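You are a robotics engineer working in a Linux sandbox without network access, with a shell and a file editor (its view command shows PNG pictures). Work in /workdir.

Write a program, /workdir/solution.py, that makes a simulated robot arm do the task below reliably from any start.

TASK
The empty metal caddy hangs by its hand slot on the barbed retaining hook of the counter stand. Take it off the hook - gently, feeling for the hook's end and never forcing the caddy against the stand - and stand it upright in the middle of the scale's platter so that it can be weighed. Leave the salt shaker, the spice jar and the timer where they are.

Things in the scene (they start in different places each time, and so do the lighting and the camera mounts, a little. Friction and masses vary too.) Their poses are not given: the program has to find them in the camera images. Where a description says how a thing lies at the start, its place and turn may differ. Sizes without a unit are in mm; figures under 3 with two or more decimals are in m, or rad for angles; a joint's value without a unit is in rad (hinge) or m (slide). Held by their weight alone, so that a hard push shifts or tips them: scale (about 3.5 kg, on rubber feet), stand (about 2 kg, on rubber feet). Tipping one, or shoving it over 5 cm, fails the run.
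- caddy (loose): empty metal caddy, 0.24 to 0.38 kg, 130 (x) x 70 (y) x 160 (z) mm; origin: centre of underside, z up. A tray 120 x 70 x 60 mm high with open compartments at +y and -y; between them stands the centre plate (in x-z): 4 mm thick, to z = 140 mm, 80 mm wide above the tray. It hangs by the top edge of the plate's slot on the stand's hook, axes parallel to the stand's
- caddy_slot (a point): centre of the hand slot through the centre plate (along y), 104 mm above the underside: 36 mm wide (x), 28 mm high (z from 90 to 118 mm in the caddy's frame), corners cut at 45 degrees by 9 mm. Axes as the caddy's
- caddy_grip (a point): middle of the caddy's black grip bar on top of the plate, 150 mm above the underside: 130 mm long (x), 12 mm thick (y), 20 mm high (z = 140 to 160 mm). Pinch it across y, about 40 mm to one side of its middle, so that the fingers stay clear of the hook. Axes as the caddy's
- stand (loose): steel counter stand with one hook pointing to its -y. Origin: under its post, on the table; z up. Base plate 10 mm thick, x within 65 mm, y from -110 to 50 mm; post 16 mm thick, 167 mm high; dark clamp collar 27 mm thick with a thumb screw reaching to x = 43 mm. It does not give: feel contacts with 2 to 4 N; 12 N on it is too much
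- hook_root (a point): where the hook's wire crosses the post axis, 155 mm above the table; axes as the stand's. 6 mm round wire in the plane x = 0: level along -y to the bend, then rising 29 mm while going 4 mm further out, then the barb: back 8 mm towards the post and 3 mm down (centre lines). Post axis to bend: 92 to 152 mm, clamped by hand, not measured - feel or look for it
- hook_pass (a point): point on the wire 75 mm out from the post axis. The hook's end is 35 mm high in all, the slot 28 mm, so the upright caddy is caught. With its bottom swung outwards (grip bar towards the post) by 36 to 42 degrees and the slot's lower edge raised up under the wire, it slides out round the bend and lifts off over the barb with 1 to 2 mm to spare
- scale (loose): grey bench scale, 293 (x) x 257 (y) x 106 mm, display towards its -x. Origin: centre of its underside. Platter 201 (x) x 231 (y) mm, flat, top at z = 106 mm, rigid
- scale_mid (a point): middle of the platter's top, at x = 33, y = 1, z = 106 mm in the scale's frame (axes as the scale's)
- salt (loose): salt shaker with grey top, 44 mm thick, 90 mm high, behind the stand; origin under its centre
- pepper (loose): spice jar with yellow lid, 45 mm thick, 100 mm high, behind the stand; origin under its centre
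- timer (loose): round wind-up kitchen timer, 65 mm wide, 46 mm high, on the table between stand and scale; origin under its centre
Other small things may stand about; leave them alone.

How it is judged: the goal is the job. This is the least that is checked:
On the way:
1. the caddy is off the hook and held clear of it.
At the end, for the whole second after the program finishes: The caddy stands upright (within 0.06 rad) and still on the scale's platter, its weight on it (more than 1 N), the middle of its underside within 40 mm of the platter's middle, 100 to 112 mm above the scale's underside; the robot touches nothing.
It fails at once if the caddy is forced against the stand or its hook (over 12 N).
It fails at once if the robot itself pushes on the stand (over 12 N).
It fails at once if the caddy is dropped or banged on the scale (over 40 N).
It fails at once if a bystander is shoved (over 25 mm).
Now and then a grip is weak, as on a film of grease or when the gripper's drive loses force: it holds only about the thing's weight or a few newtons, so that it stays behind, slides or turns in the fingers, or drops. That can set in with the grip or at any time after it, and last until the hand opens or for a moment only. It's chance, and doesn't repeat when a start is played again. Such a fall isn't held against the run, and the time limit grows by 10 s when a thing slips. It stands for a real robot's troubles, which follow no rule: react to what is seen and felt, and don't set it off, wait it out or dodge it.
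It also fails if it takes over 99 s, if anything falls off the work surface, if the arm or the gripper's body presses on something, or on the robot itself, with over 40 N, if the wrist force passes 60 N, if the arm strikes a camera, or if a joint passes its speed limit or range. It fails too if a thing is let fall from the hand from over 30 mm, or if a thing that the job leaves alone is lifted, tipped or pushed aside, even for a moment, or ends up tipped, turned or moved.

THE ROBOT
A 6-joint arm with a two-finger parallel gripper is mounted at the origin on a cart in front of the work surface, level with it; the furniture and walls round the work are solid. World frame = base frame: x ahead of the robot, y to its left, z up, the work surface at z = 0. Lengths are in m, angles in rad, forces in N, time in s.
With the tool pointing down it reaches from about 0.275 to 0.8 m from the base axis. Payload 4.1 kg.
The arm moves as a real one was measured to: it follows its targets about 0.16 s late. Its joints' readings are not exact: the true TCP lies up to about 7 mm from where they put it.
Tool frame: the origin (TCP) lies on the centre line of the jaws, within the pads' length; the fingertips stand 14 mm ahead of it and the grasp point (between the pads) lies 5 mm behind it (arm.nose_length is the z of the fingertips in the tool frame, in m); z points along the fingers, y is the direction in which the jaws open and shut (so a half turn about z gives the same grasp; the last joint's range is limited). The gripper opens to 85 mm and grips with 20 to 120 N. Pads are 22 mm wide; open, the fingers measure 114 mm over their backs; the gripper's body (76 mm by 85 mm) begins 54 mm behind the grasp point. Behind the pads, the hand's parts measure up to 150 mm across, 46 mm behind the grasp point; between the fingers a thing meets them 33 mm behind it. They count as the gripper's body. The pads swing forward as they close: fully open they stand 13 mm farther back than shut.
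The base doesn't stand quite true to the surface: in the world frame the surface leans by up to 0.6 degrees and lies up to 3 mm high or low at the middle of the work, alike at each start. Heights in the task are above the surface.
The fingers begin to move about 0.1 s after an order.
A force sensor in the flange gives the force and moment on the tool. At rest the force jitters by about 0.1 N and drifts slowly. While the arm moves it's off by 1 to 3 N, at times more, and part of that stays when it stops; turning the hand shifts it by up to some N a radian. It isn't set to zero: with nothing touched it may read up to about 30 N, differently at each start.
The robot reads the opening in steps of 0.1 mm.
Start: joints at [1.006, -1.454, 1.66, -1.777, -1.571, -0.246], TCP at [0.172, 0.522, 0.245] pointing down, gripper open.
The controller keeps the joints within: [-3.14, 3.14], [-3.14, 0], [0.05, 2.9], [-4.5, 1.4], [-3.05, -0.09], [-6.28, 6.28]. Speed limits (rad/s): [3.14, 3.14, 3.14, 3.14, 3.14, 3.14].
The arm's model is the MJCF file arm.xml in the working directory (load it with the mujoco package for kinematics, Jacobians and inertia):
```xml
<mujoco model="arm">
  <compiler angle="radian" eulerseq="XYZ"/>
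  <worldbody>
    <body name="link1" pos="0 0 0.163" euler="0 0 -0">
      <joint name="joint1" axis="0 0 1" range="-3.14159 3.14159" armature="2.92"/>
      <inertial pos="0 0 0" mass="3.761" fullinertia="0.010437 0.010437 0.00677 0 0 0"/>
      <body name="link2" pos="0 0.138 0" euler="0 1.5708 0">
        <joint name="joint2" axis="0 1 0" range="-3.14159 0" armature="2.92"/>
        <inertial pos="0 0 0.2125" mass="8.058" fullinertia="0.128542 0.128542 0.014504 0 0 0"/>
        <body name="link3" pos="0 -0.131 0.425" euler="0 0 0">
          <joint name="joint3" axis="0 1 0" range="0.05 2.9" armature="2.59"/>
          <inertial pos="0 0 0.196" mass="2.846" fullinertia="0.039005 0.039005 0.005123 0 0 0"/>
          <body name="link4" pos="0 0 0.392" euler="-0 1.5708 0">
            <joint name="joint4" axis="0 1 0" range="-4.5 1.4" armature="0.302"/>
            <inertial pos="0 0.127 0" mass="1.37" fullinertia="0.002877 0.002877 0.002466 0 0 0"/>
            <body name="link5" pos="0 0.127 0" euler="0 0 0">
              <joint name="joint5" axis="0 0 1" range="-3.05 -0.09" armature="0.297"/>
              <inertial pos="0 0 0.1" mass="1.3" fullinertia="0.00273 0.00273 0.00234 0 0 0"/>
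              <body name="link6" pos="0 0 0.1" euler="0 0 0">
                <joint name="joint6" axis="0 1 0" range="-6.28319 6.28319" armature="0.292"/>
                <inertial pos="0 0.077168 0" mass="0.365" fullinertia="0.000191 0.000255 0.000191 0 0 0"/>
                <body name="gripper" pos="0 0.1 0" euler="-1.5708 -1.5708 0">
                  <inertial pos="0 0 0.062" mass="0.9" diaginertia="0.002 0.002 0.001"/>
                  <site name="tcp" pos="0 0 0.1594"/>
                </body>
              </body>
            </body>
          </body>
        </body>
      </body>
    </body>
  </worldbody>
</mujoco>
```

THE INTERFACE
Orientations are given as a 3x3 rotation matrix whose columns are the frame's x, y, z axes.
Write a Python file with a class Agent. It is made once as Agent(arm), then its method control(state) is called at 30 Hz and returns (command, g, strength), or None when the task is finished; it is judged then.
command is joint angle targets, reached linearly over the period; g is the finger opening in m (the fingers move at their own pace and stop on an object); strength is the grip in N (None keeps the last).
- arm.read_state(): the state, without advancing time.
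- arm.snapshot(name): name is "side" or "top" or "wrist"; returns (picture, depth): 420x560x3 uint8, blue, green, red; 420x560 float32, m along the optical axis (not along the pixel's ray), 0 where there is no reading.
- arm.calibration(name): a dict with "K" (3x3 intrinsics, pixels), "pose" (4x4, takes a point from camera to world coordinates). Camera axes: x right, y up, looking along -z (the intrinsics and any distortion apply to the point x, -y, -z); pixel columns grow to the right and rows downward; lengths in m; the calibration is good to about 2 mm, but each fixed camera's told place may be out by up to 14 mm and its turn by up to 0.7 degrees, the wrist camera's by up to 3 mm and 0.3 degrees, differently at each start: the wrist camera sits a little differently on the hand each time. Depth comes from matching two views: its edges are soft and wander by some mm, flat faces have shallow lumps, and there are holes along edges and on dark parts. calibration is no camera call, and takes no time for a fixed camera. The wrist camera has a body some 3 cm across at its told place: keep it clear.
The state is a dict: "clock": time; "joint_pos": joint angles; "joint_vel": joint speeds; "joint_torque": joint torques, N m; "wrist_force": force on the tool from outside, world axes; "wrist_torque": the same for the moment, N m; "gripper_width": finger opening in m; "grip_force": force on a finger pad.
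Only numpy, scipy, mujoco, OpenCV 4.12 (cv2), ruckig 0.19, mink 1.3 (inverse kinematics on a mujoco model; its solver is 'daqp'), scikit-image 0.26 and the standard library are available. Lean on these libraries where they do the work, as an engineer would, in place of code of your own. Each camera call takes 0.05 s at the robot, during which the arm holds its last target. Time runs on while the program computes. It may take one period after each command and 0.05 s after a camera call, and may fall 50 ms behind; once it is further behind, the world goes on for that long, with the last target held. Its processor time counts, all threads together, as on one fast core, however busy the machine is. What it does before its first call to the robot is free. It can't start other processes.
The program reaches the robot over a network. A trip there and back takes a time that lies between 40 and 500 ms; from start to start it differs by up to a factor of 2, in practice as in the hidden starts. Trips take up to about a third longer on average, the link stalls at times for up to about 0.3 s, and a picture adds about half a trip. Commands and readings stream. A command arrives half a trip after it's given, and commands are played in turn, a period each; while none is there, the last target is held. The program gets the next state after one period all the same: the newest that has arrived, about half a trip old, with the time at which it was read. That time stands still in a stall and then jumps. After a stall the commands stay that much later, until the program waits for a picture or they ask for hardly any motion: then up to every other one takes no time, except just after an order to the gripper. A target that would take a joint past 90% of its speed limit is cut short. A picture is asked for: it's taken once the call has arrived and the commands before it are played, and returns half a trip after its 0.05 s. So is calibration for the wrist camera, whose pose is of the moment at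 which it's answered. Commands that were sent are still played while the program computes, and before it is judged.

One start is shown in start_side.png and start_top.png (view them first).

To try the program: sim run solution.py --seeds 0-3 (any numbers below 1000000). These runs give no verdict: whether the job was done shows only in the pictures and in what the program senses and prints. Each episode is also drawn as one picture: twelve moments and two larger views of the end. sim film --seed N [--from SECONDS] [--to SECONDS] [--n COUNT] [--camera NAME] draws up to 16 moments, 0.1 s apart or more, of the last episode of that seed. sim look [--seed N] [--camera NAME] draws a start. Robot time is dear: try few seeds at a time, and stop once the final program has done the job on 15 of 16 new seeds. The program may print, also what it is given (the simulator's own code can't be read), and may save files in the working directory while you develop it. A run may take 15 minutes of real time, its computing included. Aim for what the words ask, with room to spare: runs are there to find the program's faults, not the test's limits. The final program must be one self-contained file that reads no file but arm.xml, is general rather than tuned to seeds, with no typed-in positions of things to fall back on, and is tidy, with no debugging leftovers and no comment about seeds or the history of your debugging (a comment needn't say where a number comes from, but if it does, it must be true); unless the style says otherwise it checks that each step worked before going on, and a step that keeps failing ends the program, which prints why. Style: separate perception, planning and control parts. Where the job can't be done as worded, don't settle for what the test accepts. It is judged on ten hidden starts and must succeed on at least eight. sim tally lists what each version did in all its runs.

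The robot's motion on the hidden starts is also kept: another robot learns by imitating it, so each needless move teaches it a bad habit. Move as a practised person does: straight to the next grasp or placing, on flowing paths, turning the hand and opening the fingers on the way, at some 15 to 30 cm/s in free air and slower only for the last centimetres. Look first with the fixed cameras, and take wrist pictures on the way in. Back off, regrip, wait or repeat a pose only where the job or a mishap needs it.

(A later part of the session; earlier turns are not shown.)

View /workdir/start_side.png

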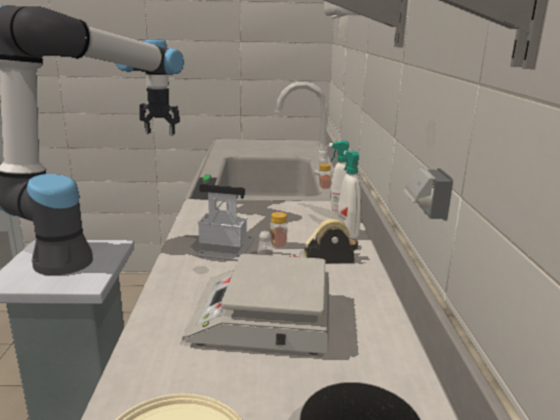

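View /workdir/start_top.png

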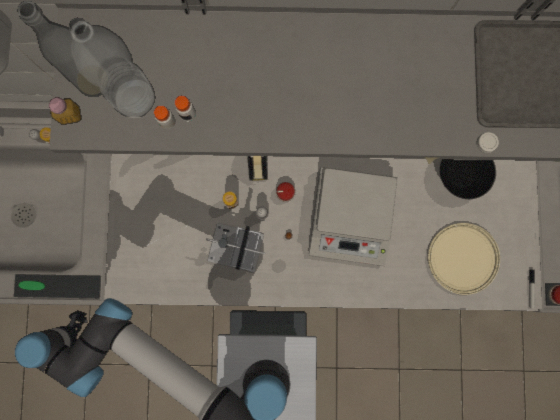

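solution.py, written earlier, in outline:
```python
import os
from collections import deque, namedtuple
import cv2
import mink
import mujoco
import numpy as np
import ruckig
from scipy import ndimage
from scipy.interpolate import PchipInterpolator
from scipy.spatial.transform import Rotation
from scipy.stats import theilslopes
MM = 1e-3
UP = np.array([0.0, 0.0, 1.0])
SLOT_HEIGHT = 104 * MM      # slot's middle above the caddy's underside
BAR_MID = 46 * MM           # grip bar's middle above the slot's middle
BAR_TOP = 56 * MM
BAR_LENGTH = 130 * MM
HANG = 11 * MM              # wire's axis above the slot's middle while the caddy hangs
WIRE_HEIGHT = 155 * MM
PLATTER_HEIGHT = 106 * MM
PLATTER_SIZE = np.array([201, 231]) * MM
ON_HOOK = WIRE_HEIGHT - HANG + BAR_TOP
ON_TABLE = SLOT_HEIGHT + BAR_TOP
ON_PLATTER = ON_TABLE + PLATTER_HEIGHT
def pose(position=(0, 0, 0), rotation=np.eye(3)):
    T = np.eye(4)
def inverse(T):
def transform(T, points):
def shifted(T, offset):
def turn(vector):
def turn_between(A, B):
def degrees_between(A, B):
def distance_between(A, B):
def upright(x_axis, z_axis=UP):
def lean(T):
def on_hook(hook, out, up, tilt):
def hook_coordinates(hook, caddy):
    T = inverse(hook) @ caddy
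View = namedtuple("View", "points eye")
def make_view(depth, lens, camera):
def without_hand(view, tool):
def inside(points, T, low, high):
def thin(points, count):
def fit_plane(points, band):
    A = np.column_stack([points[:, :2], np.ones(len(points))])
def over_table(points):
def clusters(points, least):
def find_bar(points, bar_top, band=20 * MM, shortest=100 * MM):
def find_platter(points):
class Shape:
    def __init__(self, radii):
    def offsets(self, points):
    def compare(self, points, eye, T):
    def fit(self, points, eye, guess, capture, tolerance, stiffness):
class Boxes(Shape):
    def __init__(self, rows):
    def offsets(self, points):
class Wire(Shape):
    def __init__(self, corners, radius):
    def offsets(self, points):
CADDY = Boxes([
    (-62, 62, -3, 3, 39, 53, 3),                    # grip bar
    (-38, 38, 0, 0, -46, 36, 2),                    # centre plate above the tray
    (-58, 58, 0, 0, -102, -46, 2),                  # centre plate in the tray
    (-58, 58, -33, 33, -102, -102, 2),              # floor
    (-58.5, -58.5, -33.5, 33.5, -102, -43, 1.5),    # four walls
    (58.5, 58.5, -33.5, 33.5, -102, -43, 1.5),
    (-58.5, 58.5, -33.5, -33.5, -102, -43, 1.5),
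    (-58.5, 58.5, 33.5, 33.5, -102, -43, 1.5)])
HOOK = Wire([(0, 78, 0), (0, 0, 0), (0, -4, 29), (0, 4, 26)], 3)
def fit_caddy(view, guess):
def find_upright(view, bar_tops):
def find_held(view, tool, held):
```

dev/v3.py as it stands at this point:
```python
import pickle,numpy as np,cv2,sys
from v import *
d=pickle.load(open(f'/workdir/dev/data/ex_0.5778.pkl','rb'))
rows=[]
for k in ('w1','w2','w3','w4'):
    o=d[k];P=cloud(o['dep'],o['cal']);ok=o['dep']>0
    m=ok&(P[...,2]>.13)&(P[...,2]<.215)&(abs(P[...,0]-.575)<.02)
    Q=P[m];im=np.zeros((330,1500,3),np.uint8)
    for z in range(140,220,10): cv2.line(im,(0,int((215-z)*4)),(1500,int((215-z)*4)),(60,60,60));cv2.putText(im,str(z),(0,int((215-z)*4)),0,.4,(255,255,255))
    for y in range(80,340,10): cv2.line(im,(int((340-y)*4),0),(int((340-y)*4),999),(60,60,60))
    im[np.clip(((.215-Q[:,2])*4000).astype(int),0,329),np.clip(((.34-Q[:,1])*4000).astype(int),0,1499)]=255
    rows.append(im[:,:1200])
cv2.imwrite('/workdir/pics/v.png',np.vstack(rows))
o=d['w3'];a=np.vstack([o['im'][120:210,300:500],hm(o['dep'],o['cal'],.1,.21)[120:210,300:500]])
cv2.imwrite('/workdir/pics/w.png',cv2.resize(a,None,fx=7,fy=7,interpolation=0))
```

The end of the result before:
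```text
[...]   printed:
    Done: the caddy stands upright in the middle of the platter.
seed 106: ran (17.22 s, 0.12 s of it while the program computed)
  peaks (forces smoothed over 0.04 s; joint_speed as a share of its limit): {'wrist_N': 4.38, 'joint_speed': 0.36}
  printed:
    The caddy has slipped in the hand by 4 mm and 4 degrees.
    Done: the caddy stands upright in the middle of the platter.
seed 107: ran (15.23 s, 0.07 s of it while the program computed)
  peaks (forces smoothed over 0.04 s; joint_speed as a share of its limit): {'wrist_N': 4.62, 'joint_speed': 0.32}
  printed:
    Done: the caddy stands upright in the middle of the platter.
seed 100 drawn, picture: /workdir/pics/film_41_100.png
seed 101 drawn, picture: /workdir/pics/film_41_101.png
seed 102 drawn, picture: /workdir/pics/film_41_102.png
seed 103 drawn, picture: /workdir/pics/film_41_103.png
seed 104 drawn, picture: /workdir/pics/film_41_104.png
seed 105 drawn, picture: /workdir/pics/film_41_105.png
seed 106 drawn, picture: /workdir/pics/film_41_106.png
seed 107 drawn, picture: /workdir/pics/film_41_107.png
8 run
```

```bash
cd /workdir; python - <<'E'
import cv2,numpy as np
ims=[]
for s in range(100,108):
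    m=cv2.resize(cv2.imread(f'pics/film_41_{s}.png')[675:],None,fx=.75,fy=.75,interpolation=cv2.INTER_AREA);cv2.putText(m,str(s),(10,50),0,1,(0,0,255),2);ims.append(m)
cv2.imwrite('pics/v.png',np.vstack([np.hstack(ims[i:i+2]) for i in range(0,8,2)]))
E
sim tally | tail -2
```

View /workdir/pics/v.png

View /workdir/pics/film_41_105.png

```text
version 19, dev/i11.py: 1 runs, on seeds 21; peak wrist force 4 N, highest fall 1 mm, largest shift of a thing to be left alone 0 mm
version 20, solution.py as it stands: 8 runs, on seeds 100-107; peak wrist force 10 N, highest fall 0 mm, largest shift of a thing to be left alone 0 mm
```

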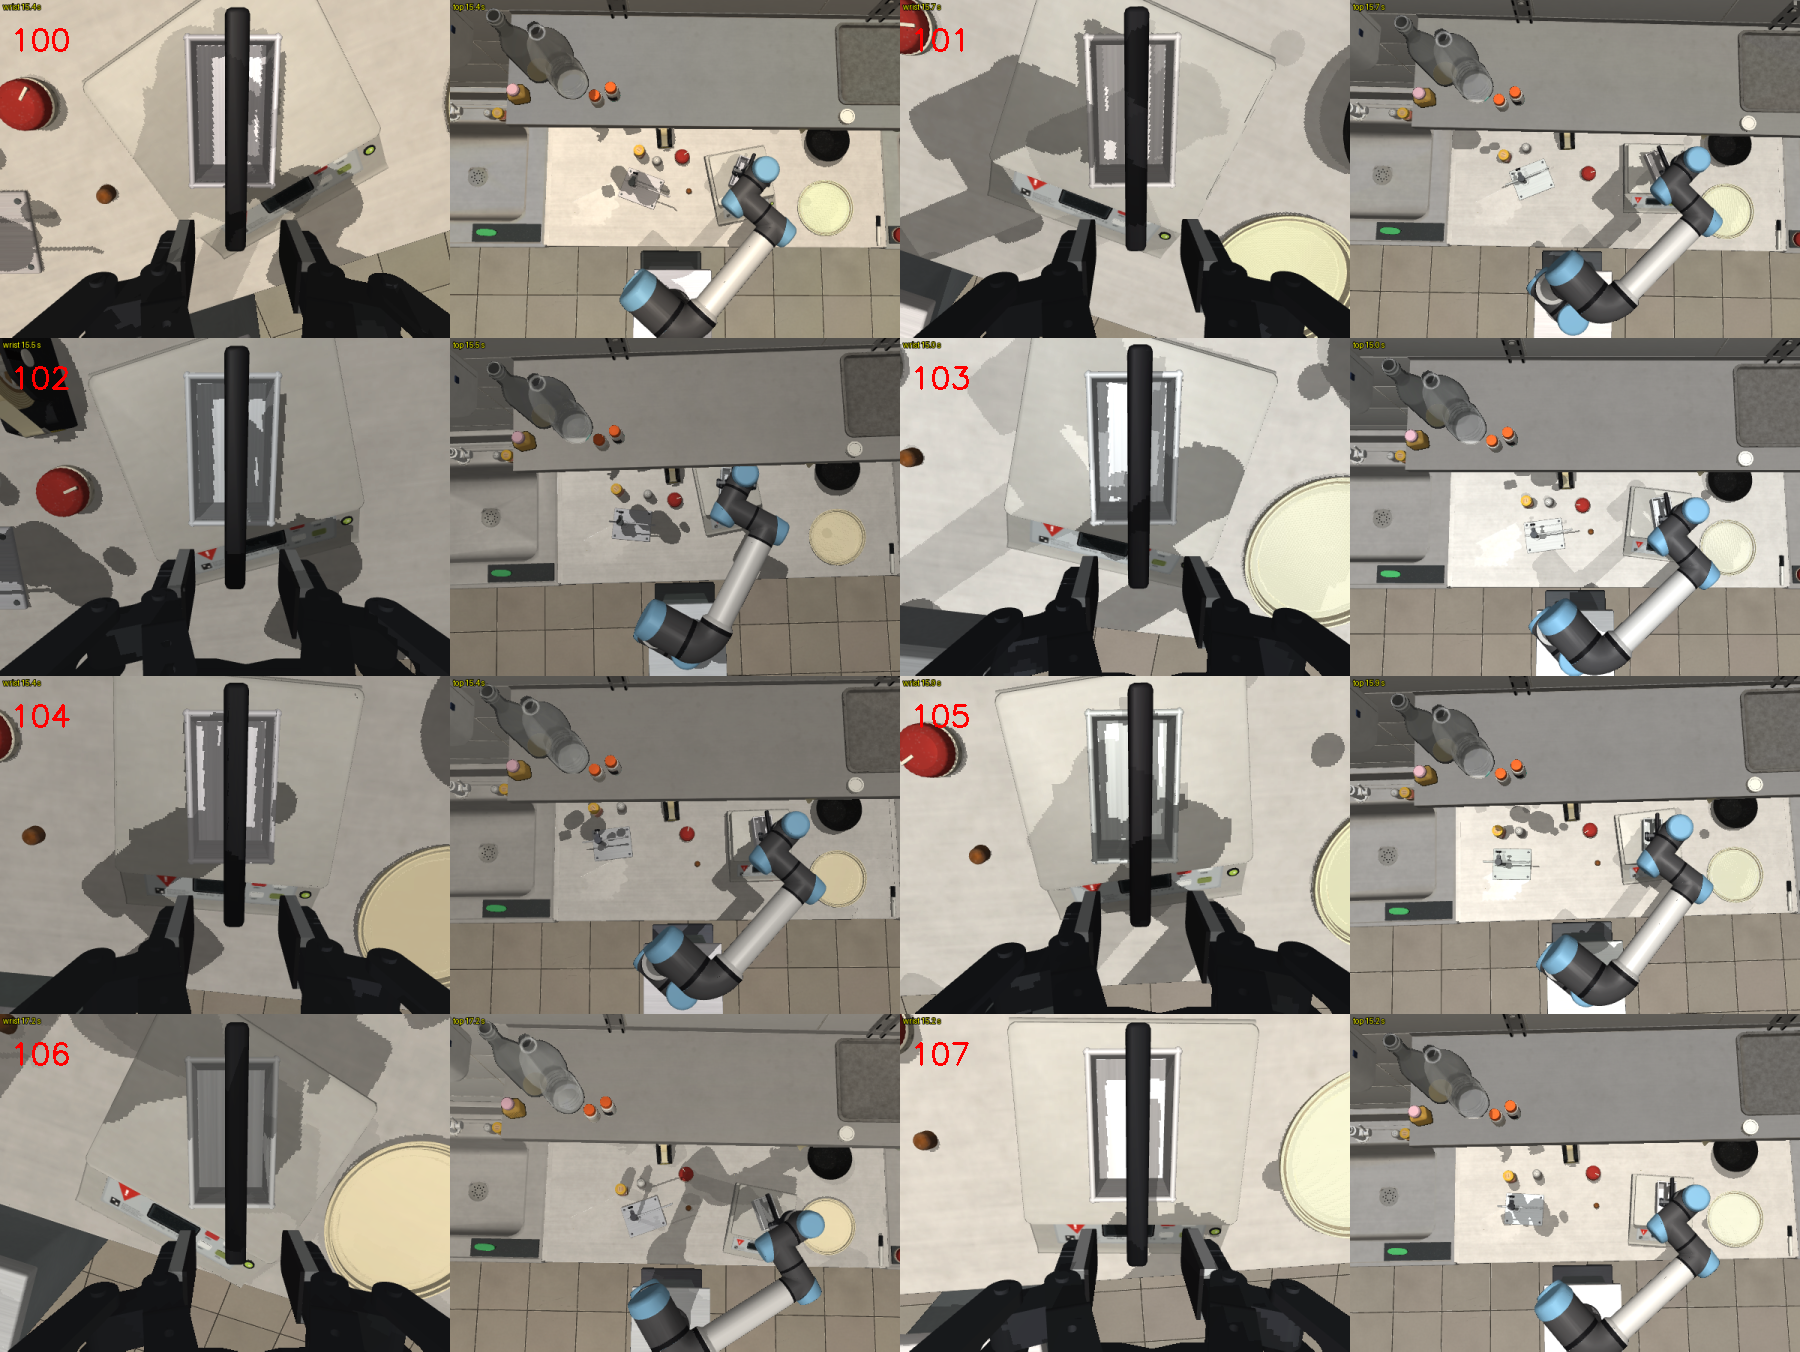

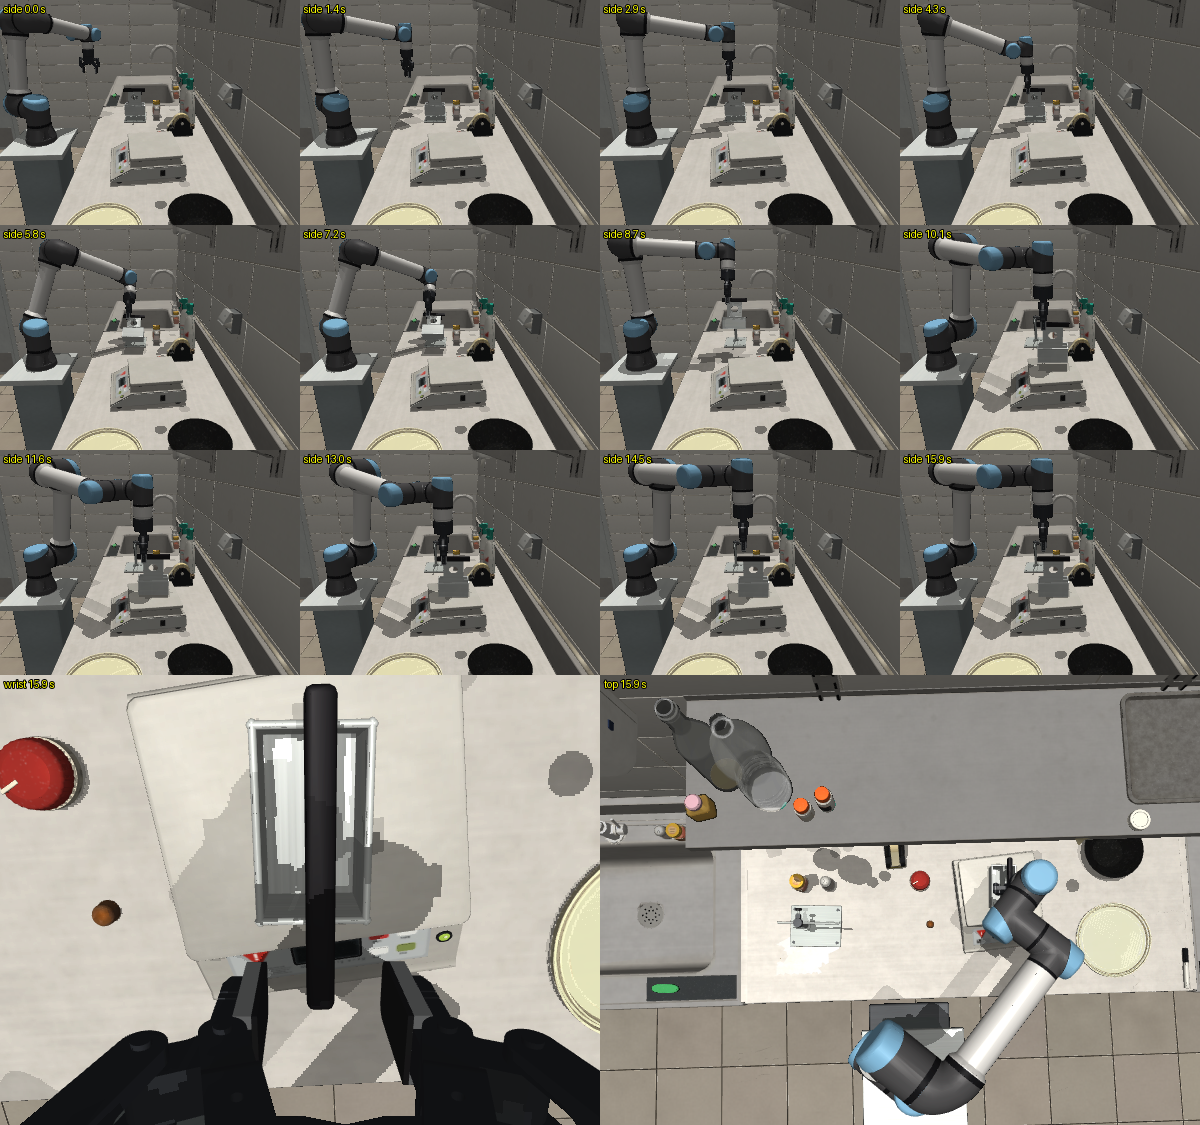

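```bash
cd /workdir; sim run dev/wrap.py --seeds 105-105 | tee /tmp/o.txt; cd dev; python - <<'E'
import pickle,re,numpy as np
d=pickle.load(open(re.search(r'/workdir/dev/data/\S+',open('/tmp/o.txt').read())[0],'rb'));L=[l[0] for l in d['log']]
F=np.array([s['wrist_force'] for s in L]);t=np.array([s['clock'] for s in L]);n=np.linalg.norm(F-F[:100].mean(0),axis=1)
print('peak',n.max(),'at',t[n.argmax()],'max before carry',n[t<9].max(),'stalls',t[1:][np.diff(t)==0])
E
```

```bash
cd /workdir; sim run solution.py --seeds 108-115; sim tally | tail -3
```

```text
seed 105: ran (15.8 s)
  peaks (forces smoothed over 0.04 s; joint_speed as a share of its limit): {'wrist_N': 10.75, 'joint_speed': 0.3}
  printed:
    0.00 approach [0.48 0.26 0.15] [-55.57 -11.29  -0.03] 1.2
    2.49 grasp
    3.92 slide_to_bend
    5.79 look_at_held [ 0.09 -1.79 -0.42] [0.52 0.05 0.89] False
    5.95 pass_barb [-7.89 -1.81 47.19] felt [0. 0. 0.]
    10.08 look_at_held [ 0.05 -2.03 -0.53] [0.38 0.06 0.76] False
    12.43 give_way [478.39  52.96   0.03] felt [0. 0. 0.]
    12.57 let_go [ 0.25 -0.04  0.71] 0.58
    Done: the caddy stands upright in the middle of the platter.
    /workdir/dev/data/r_19046_2818.pkl
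seed 105 drawn, picture: /workdir/pics/film_42_105.png
1 run
peak 10.097929242127618 at 12.8 max before carry 7.3931284319477255 stalls [11.125 11.125 11.125 11.125 11.125 11.125 11.125]
```

```text
seed 108: ran (15.98 s, 0.05 s of it while the program computed)
  peaks (forces smoothed over 0.04 s; joint_speed as a share of its limit): {'wrist_N': 4.55, 'joint_speed': 0.3}
  printed:
    Done: the caddy stands upright in the middle of the platter.
seed 109: ran (15.98 s, 0.06 s of it while the program computed)
  peaks (forces smoothed over 0.04 s; joint_speed as a share of its limit): {'wrist_N': 4.77, 'joint_speed': 0.31}
  printed:
    Done: the caddy stands upright in the middle of the platter.
seed 110: ran (15.82 s, 0.07 s of it while the program computed)
  peaks (forces smoothed over 0.04 s; joint_speed as a share of its limit): {'wrist_N': 4.29, 'joint_speed': 0.32}
  printed:
    Done: the caddy stands upright in the middle of the platter.
seed 111: ran (15.5 s, 0.11 s of it while the program computed)
  peaks (forces smoothed over 0.04 s; joint_speed as a share of its limit): {'wrist_N': 4.58, 'joint_speed': 0.38}
  printed:
    Done: the caddy stands upright in the middle of the platter.
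seed 112: ran (17.41 s, 0.06 s of it while the program computed)
  peaks (forces smoothed over 0.04 s; joint_speed as a share of its limit): {'wrist_N': 3.61, 'joint_speed': 0.29}
  printed:
    The caddy has slipped in the hand by 5 mm and 4 degrees.
    Done: the caddy stands upright in the middle of the platter.
seed 113: ran (15.6 s, 0.05 s of it while the program computed)
  peaks (forces smoothed over 0.04 s; joint_speed as a share of its limit): {'wrist_N': 4.61, 'joint_speed': 0.31}
  printed:
    Done: the caddy stands upright in the middle of the platter.
seed 114: ran (14.97 s, 0.06 s of it while the program computed)
  peaks (forces smoothed over 0.04 s; joint_speed as a share of its limit): {'wrist_N': 3.87, 'joint_speed': 0.34}
  printed:
    Done: the caddy stands upright in the middle of the platter.
seed 115: ran (16.47 s, 0.07 s of it while the program computed)
  peaks (forces smoothed over 0.04 s; joint_speed as a share of its limit): {'wrist_N': 4.73, 'joint_speed': 0.32}
  printed:
    Done: the caddy stands upright in the middle of the platter.
seed 108 drawn, picture: /workdir/pics/film_50_108.png
seed 109 drawn, picture: /workdir/pics/film_50_109.png
seed 110 drawn, picture: /workdir/pics/film_50_110.png
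seed 111 drawn, picture: /workdir/pics/film_50_111.png
seed 112 drawn, picture: /workdir/pics/film_50_112.png
seed 113 drawn, picture: /workdir/pics/film_50_113.png
seed 114 drawn, picture: /workdir/pics/film_50_114.png
seed 115 drawn, picture: /workdir/pics/film_50_115.png
8 run
version 18, dev/i9.py: 1 runs, on seeds 21; peak wrist force 4 N, highest fall 58 mm, largest shift of a thing to be left alone 15 mm
version 19, dev/i11.py: 1 runs, on seeds 21; peak wrist force 4 N, highest fall 1 mm, largest shift of a thing to be left alone 0 mm
version 20, solution.py as it stands: 16 runs, on seeds 100-115; peak wrist force 10 N, highest fall 0 mm, largest shift of a thing to be left alone 0 mm
```

```bash
cd /workdir; python - <<'E'
import cv2,numpy as np
ims=[]
for s in range(108,116):
    m=cv2.resize(cv2.imread(f'pics/film_50_{s}.png')[675:],None,fx=.75,fy=.75,interpolation=cv2.INTER_AREA);cv2.putText(m,str(s),(10,50),0,1,(0,0,255),2);ims.append(m)
cv2.imwrite('pics/v.png',np.vstack([np.hstack(ims[i:i+2]) for i in range(0,8,2)]))
E
cd dev; python - <<'E'
import sys,pickle,glob; sys.path.insert(0,'/workdir')
from solution import *
np.set_printoptions(precision=1,suppress=True,linewidth=200)
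K=Kinematics();E=[]
for f in sorted(glob.glob('data/r_*')):
    d=pickle.load(open(f,'rb'));c=d['cal']['wrist'];mount=inverse(K.forward(d['log'][0][0]['joint_pos']))@c['pose']
    p=[p for p in d['pics'] if p[0]=='wrist'][-1];T=K.forward(p[3]['joint_pos']);v=without_hand(make_view(p[2],c['K'],T@mount),T)
    cd=find_upright(v,[ON_PLATTER])
    if cd is None: continue
    q=transform(inverse(cd),inside(v.points,cd,(-180,-180,-106.5),(180,180,-101.5)));q=max(clusters(q,500),key=len)
    m,s,_=cv2.minAreaRect(q[:,:2].astype(np.float32))
    if np.all(abs(np.sort(s)-PLATTER_SIZE)<.008): E.append(np.hypot(*m)*1e3)
print(len(E),np.sort(E))
d=pickle.load(open('data/r_19046_2818.pkl','rb'));L=[l[0] for l in d['log']];F=np.array([s['wrist_force'] for s in L]);F-=F[:100].mean(0)
for s,f in list(zip(L,F))[95:260:8]: print(round(s['clock'],1),f,end='; ')
E
grep -n "seed\|note(" ../solution.py; rm -rf ../__pycache__
```

View /workdir/pics/v.png

```text
1 [9.7]
3.7 [ 0.5 -1.1  0.2]; 3.9 [-0.2 -3.6  2.2]; 4.2 [ 1.2 -0.7 -0.1]; 4.5 [ 0.8 -1.7 -2.6]; 4.7 [ 2.  -0.5 -2.6]; 5.0 [ 1.   0.7 -3.8]; 5.3 [ 1.5  0.9 -3. ]; 5.5 [ 1.   1.5 -3.4]; 5.8 [ 0.8  2.6 -4.8]; 6.2 [ 1.2  2.7 -5.4]; 6.5 [ 0.6  2.3 -5.1]; 6.8 [ 1.7  2.5 -4.4]; 7.0 [ 1.4  2.9 -5.3]; 7.3 [ 0.6  1.9 -5.3]; 7.5 [ 1.2  2.7 -5.1]; 7.8 [ 0.2  2.8 -5.8]; 8.1 [ 0.3  1.8 -3.8]; 8.3 [ 0.9  1.5 -4. ]; 8.6 [ 1.2  0.4 -2.3]; 8.9 [-0.3  0.8 -1.5]; 9.2 [ 0.4 -0.9 -3.6];
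```

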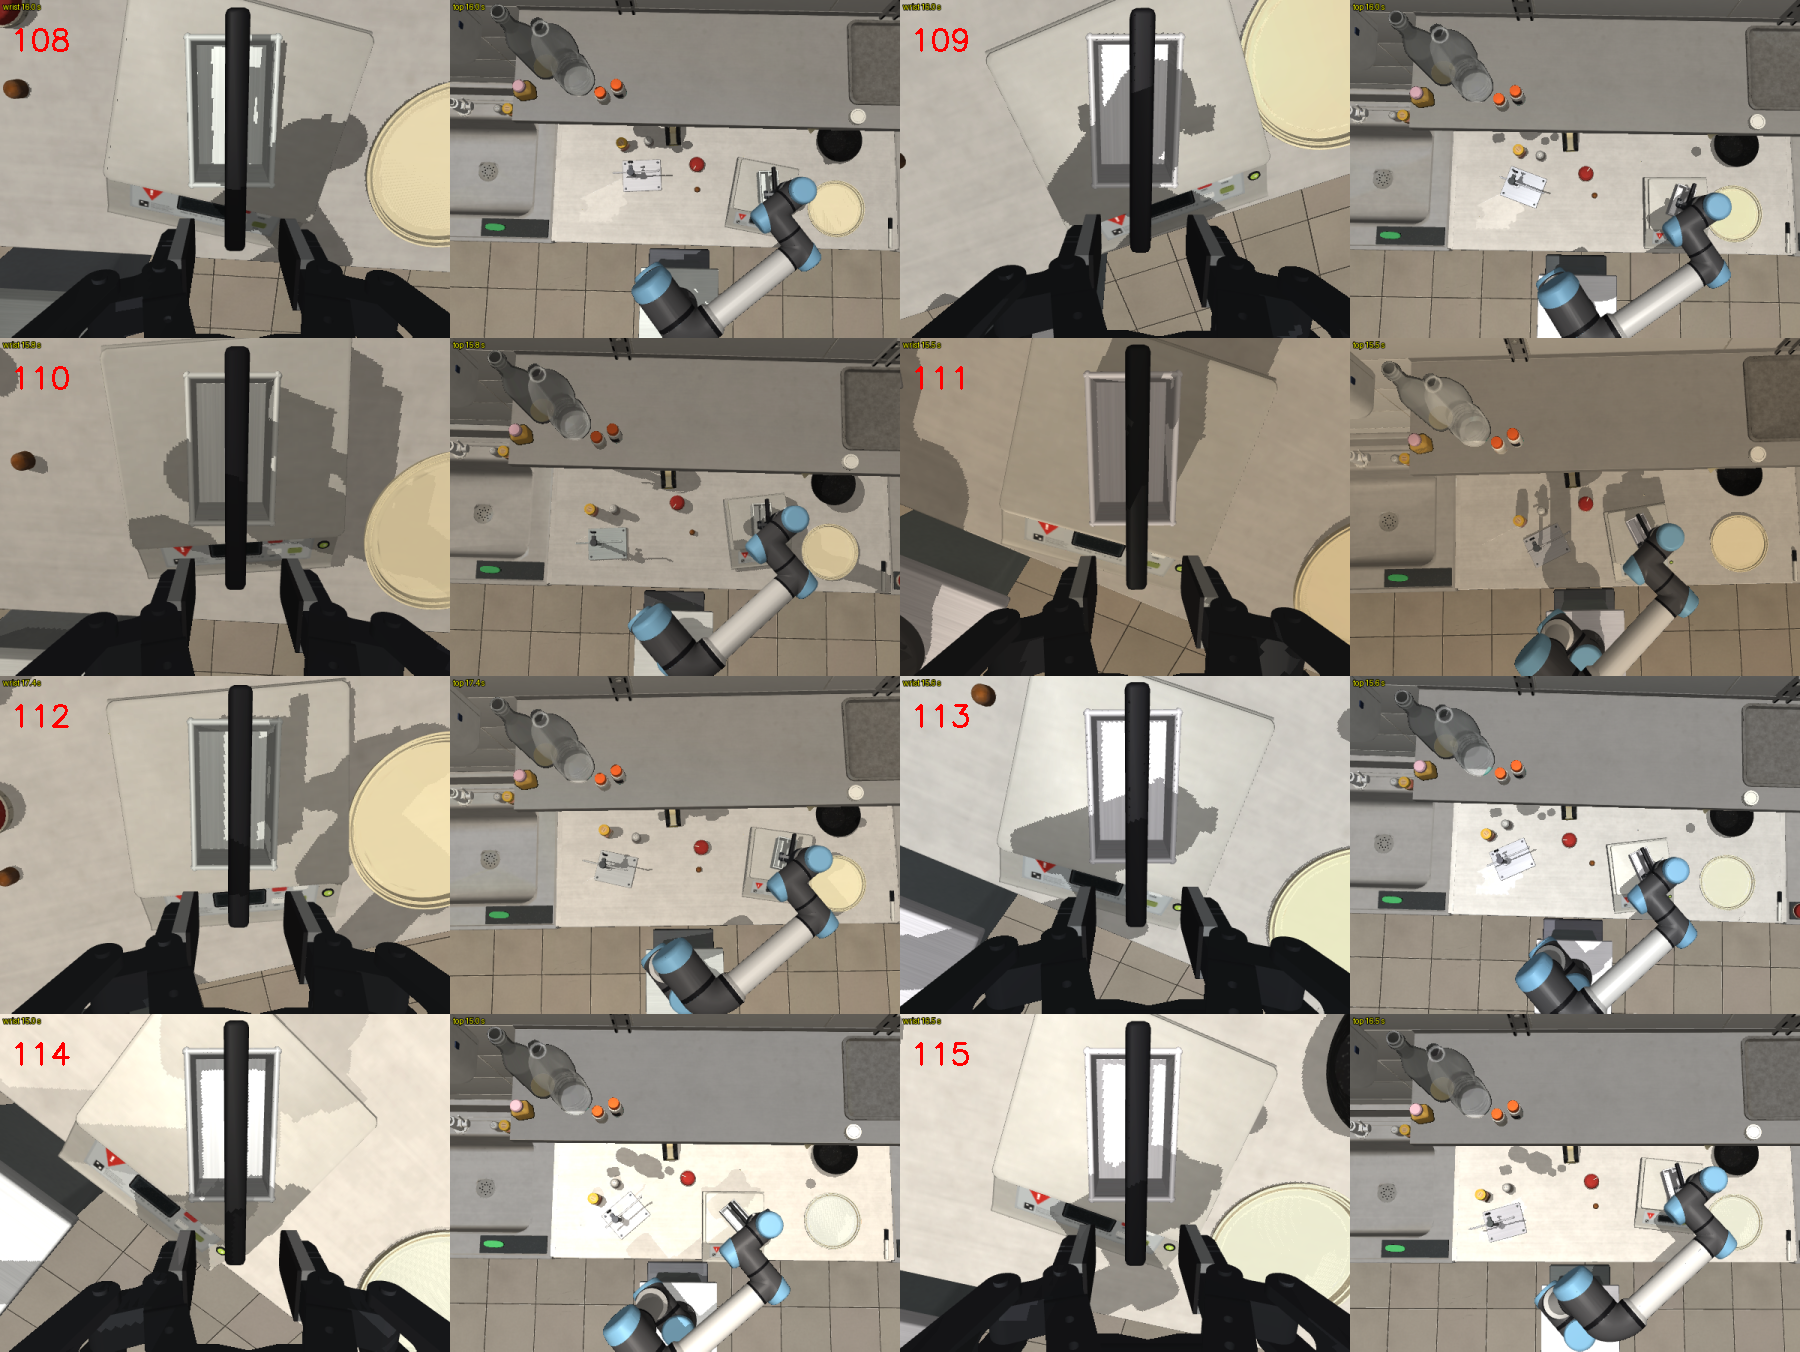

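```bash
cd /workdir/dev; python -B - <<'E'
import sys,pickle,glob; sys.path.insert(0,'/workdir')
from solution import *
np.set_printoptions(precision=1,suppress=True,linewidth=200)
K=Kinematics()
for f in sorted(glob.glob('data/r_*')):
    d=pickle.load(open(f,'rb'));c=d['cal']['wrist'];mount=inverse(K.forward(d['log'][0][0]['joint_pos']))@c['pose']
    p=[p for p in d['pics'] if p[0]=='wrist'][-1];T=K.forward(p[3]['joint_pos']);v=without_hand(make_view(p[2],c['K'],T@mount),T)
    cd=find_upright(v,[ON_HOOK,ON_TABLE,ON_PLATTER])
    if cd is None: print(f,'none'); continue
    q=transform(inverse(cd),inside(v.points,cd,(-180,-180,-107),(180,180,-101.5)))
    if len(q)<5000: print(f,'not on platter',cd[2,3].round(3)); continue
    q=q[(abs(q[:,0])>62)|(abs(q[:,1])>38)]
    index=np.ones(len(q),bool); m,s,_=cv2.minAreaRect(np.vstack([c for c in clusters(q,2000)])[:,:2].astype(np.float32))
    print(f,np.sort(s)*1e3,round(np.hypot(*m)*1e3,1))
E
```

```text
Traceback (most recent call last):
  File "<stdin>", line 13, in <module>
ValueError: need at least one array to concatenate
```

```bash
cd /workdir/dev; python -B - <<'E'
import sys,pickle,glob; sys.path.insert(0,'/workdir')
from solution import *
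np.set_printoptions(precision=1,suppress=True,linewidth=200)
K=Kinematics()
for f in sorted(glob.glob('data/r_*')):
    d=pickle.load(open(f,'rb'));c=d['cal']['wrist'];mount=inverse(K.forward(d['log'][0][0]['joint_pos']))@c['pose']
    p=[p for p in d['pics'] if p[0]=='wrist'][-1];T=K.forward(p[3]['joint_pos']);v=without_hand(make_view(p[2],c['K'],T@mount),T)
    cd=find_upright(v,[ON_HOOK,ON_TABLE,ON_PLATTER])
    if cd is None: print(f,'none'); continue
    if cd[2,3]<.2: print(f,'not on platter'); continue
    q=transform(inverse(cd),inside(v.points,cd,(-180,-180,-107),(180,180,-101.5)))*1e3
    q=max(clusters(q/1e3,500),key=len)*1e3
    m,s,_=cv2.minAreaRect(q[:,:2].astype(np.float32))
    print(f,len(q),np.sort(s),round(np.hypot(*m),1))
E
```

```text
data/r_16147_1480.pkl 23455 [102.7 194. ] 70.1
data/r_16464_1559.pkl 23927 [151.1 199. ] 42.0
data/r_16467_1555.pkl 22865 [140.5 193.4] 77.7
data/r_16469_1553.pkl 23413 [114.  182.8] 65.0
data/r_16582_1558.pkl not on platter
data/r_16796_1701.pkl 23721 [113.6 199.6] 67.0
data/r_16798_1703.pkl 24467 [102.4 190.7] 72.2
data/r_16814_1709.pkl 23764 [127.9 199.7] 54.8
data/r_16845_1739.pkl 22166 [156.4 197.2] 36.4
data/r_16845_1742.pkl 24289 [109.4 196.3] 74.1
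data/r_16852_1707.pkl 23602 [105.9 197.6] 73.9
data/r_17327_1928.pkl 22711 [119.6 182.9] 67.1
data/r_17419_1947.pkl 22216 [131.  209.3] 76.2
data/r_17495_1968.pkl none
data/r_17567_1987.pkl 23915 [110.4 200. ] 59.8
data/r_17726_2065.pkl 24237 [112.2 198.6] 56.4
data/r_17824_2084.pkl none
data/r_17894_2106.pkl 21481 [142.8 197.9] 41.4
data/r_17958_2128.pkl 23294 [ 98.8 189.5] 68.6
data/r_18143_2225.pkl 41451 [198. 228.] 10.2
data/r_18201_2252.pkl 22023 [128.8 201.5] 81.6
data/r_18249_2274.pkl 23784 [118.3 191.5] 66.5
data/r_18518_2425.pkl none
data/r_18585_2446.pkl 23781 [116.8 197.5] 58.5
data/r_18673_2513.pkl none
data/r_18766_2558.pkl 21672 [135.  202.5] 86.5
data/r_19046_2818.pkl 25495 [119.2 199.3] 65.7
```

```bash
cd /workdir/dev; python -B - <<'E'
import sys,pickle,glob; sys.path.insert(0,'/workdir')
from solution import *
np.set_printoptions(precision=1,suppress=True,linewidth=200)
K=Kinematics();E=[];n=0
for f in sorted(glob.glob('data/r_*')):
    d=pickle.load(open(f,'rb'));c=d['cal']['wrist'];mount=inverse(K.forward(d['log'][0][0]['joint_pos']))@c['pose']
    p=[p for p in d['pics'] if p[0]=='wrist'][-1];T=K.forward(p[3]['joint_pos']);v=without_hand(make_view(p[2],c['K'],T@mount),T)
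    cd=find_upright(v,[ON_PLATTER])
    if cd is None: continue
    n+=1;q=transform(inverse(cd),inside(v.points,cd,(-180,-180,-107),(180,180,-101.5)))
    m,s,_=cv2.minAreaRect(np.vstack(clusters(q,2000))[:,:2].astype(np.float32))
    if np.all(abs(np.sort(s)-PLATTER_SIZE)<.012): E.append(np.hypot(*m)*1e3)
print(n,len(E),np.sort(E))
E
cd ..; sim tally | tail -1
```

```text
22 22 [ 2.3  2.3  3.2  3.8  4.4  4.7  5.   5.   5.6  5.8  6.1  6.9  7.3  7.4  7.6  8.3  8.5  8.7  9.2 10.2 10.9 11.2]
version 20, solution.py as it stands: 16 runs, on seeds 100-115; peak wrist force 10 N, highest fall 0 mm, largest shift of a thing to be left alone 0 mm
```

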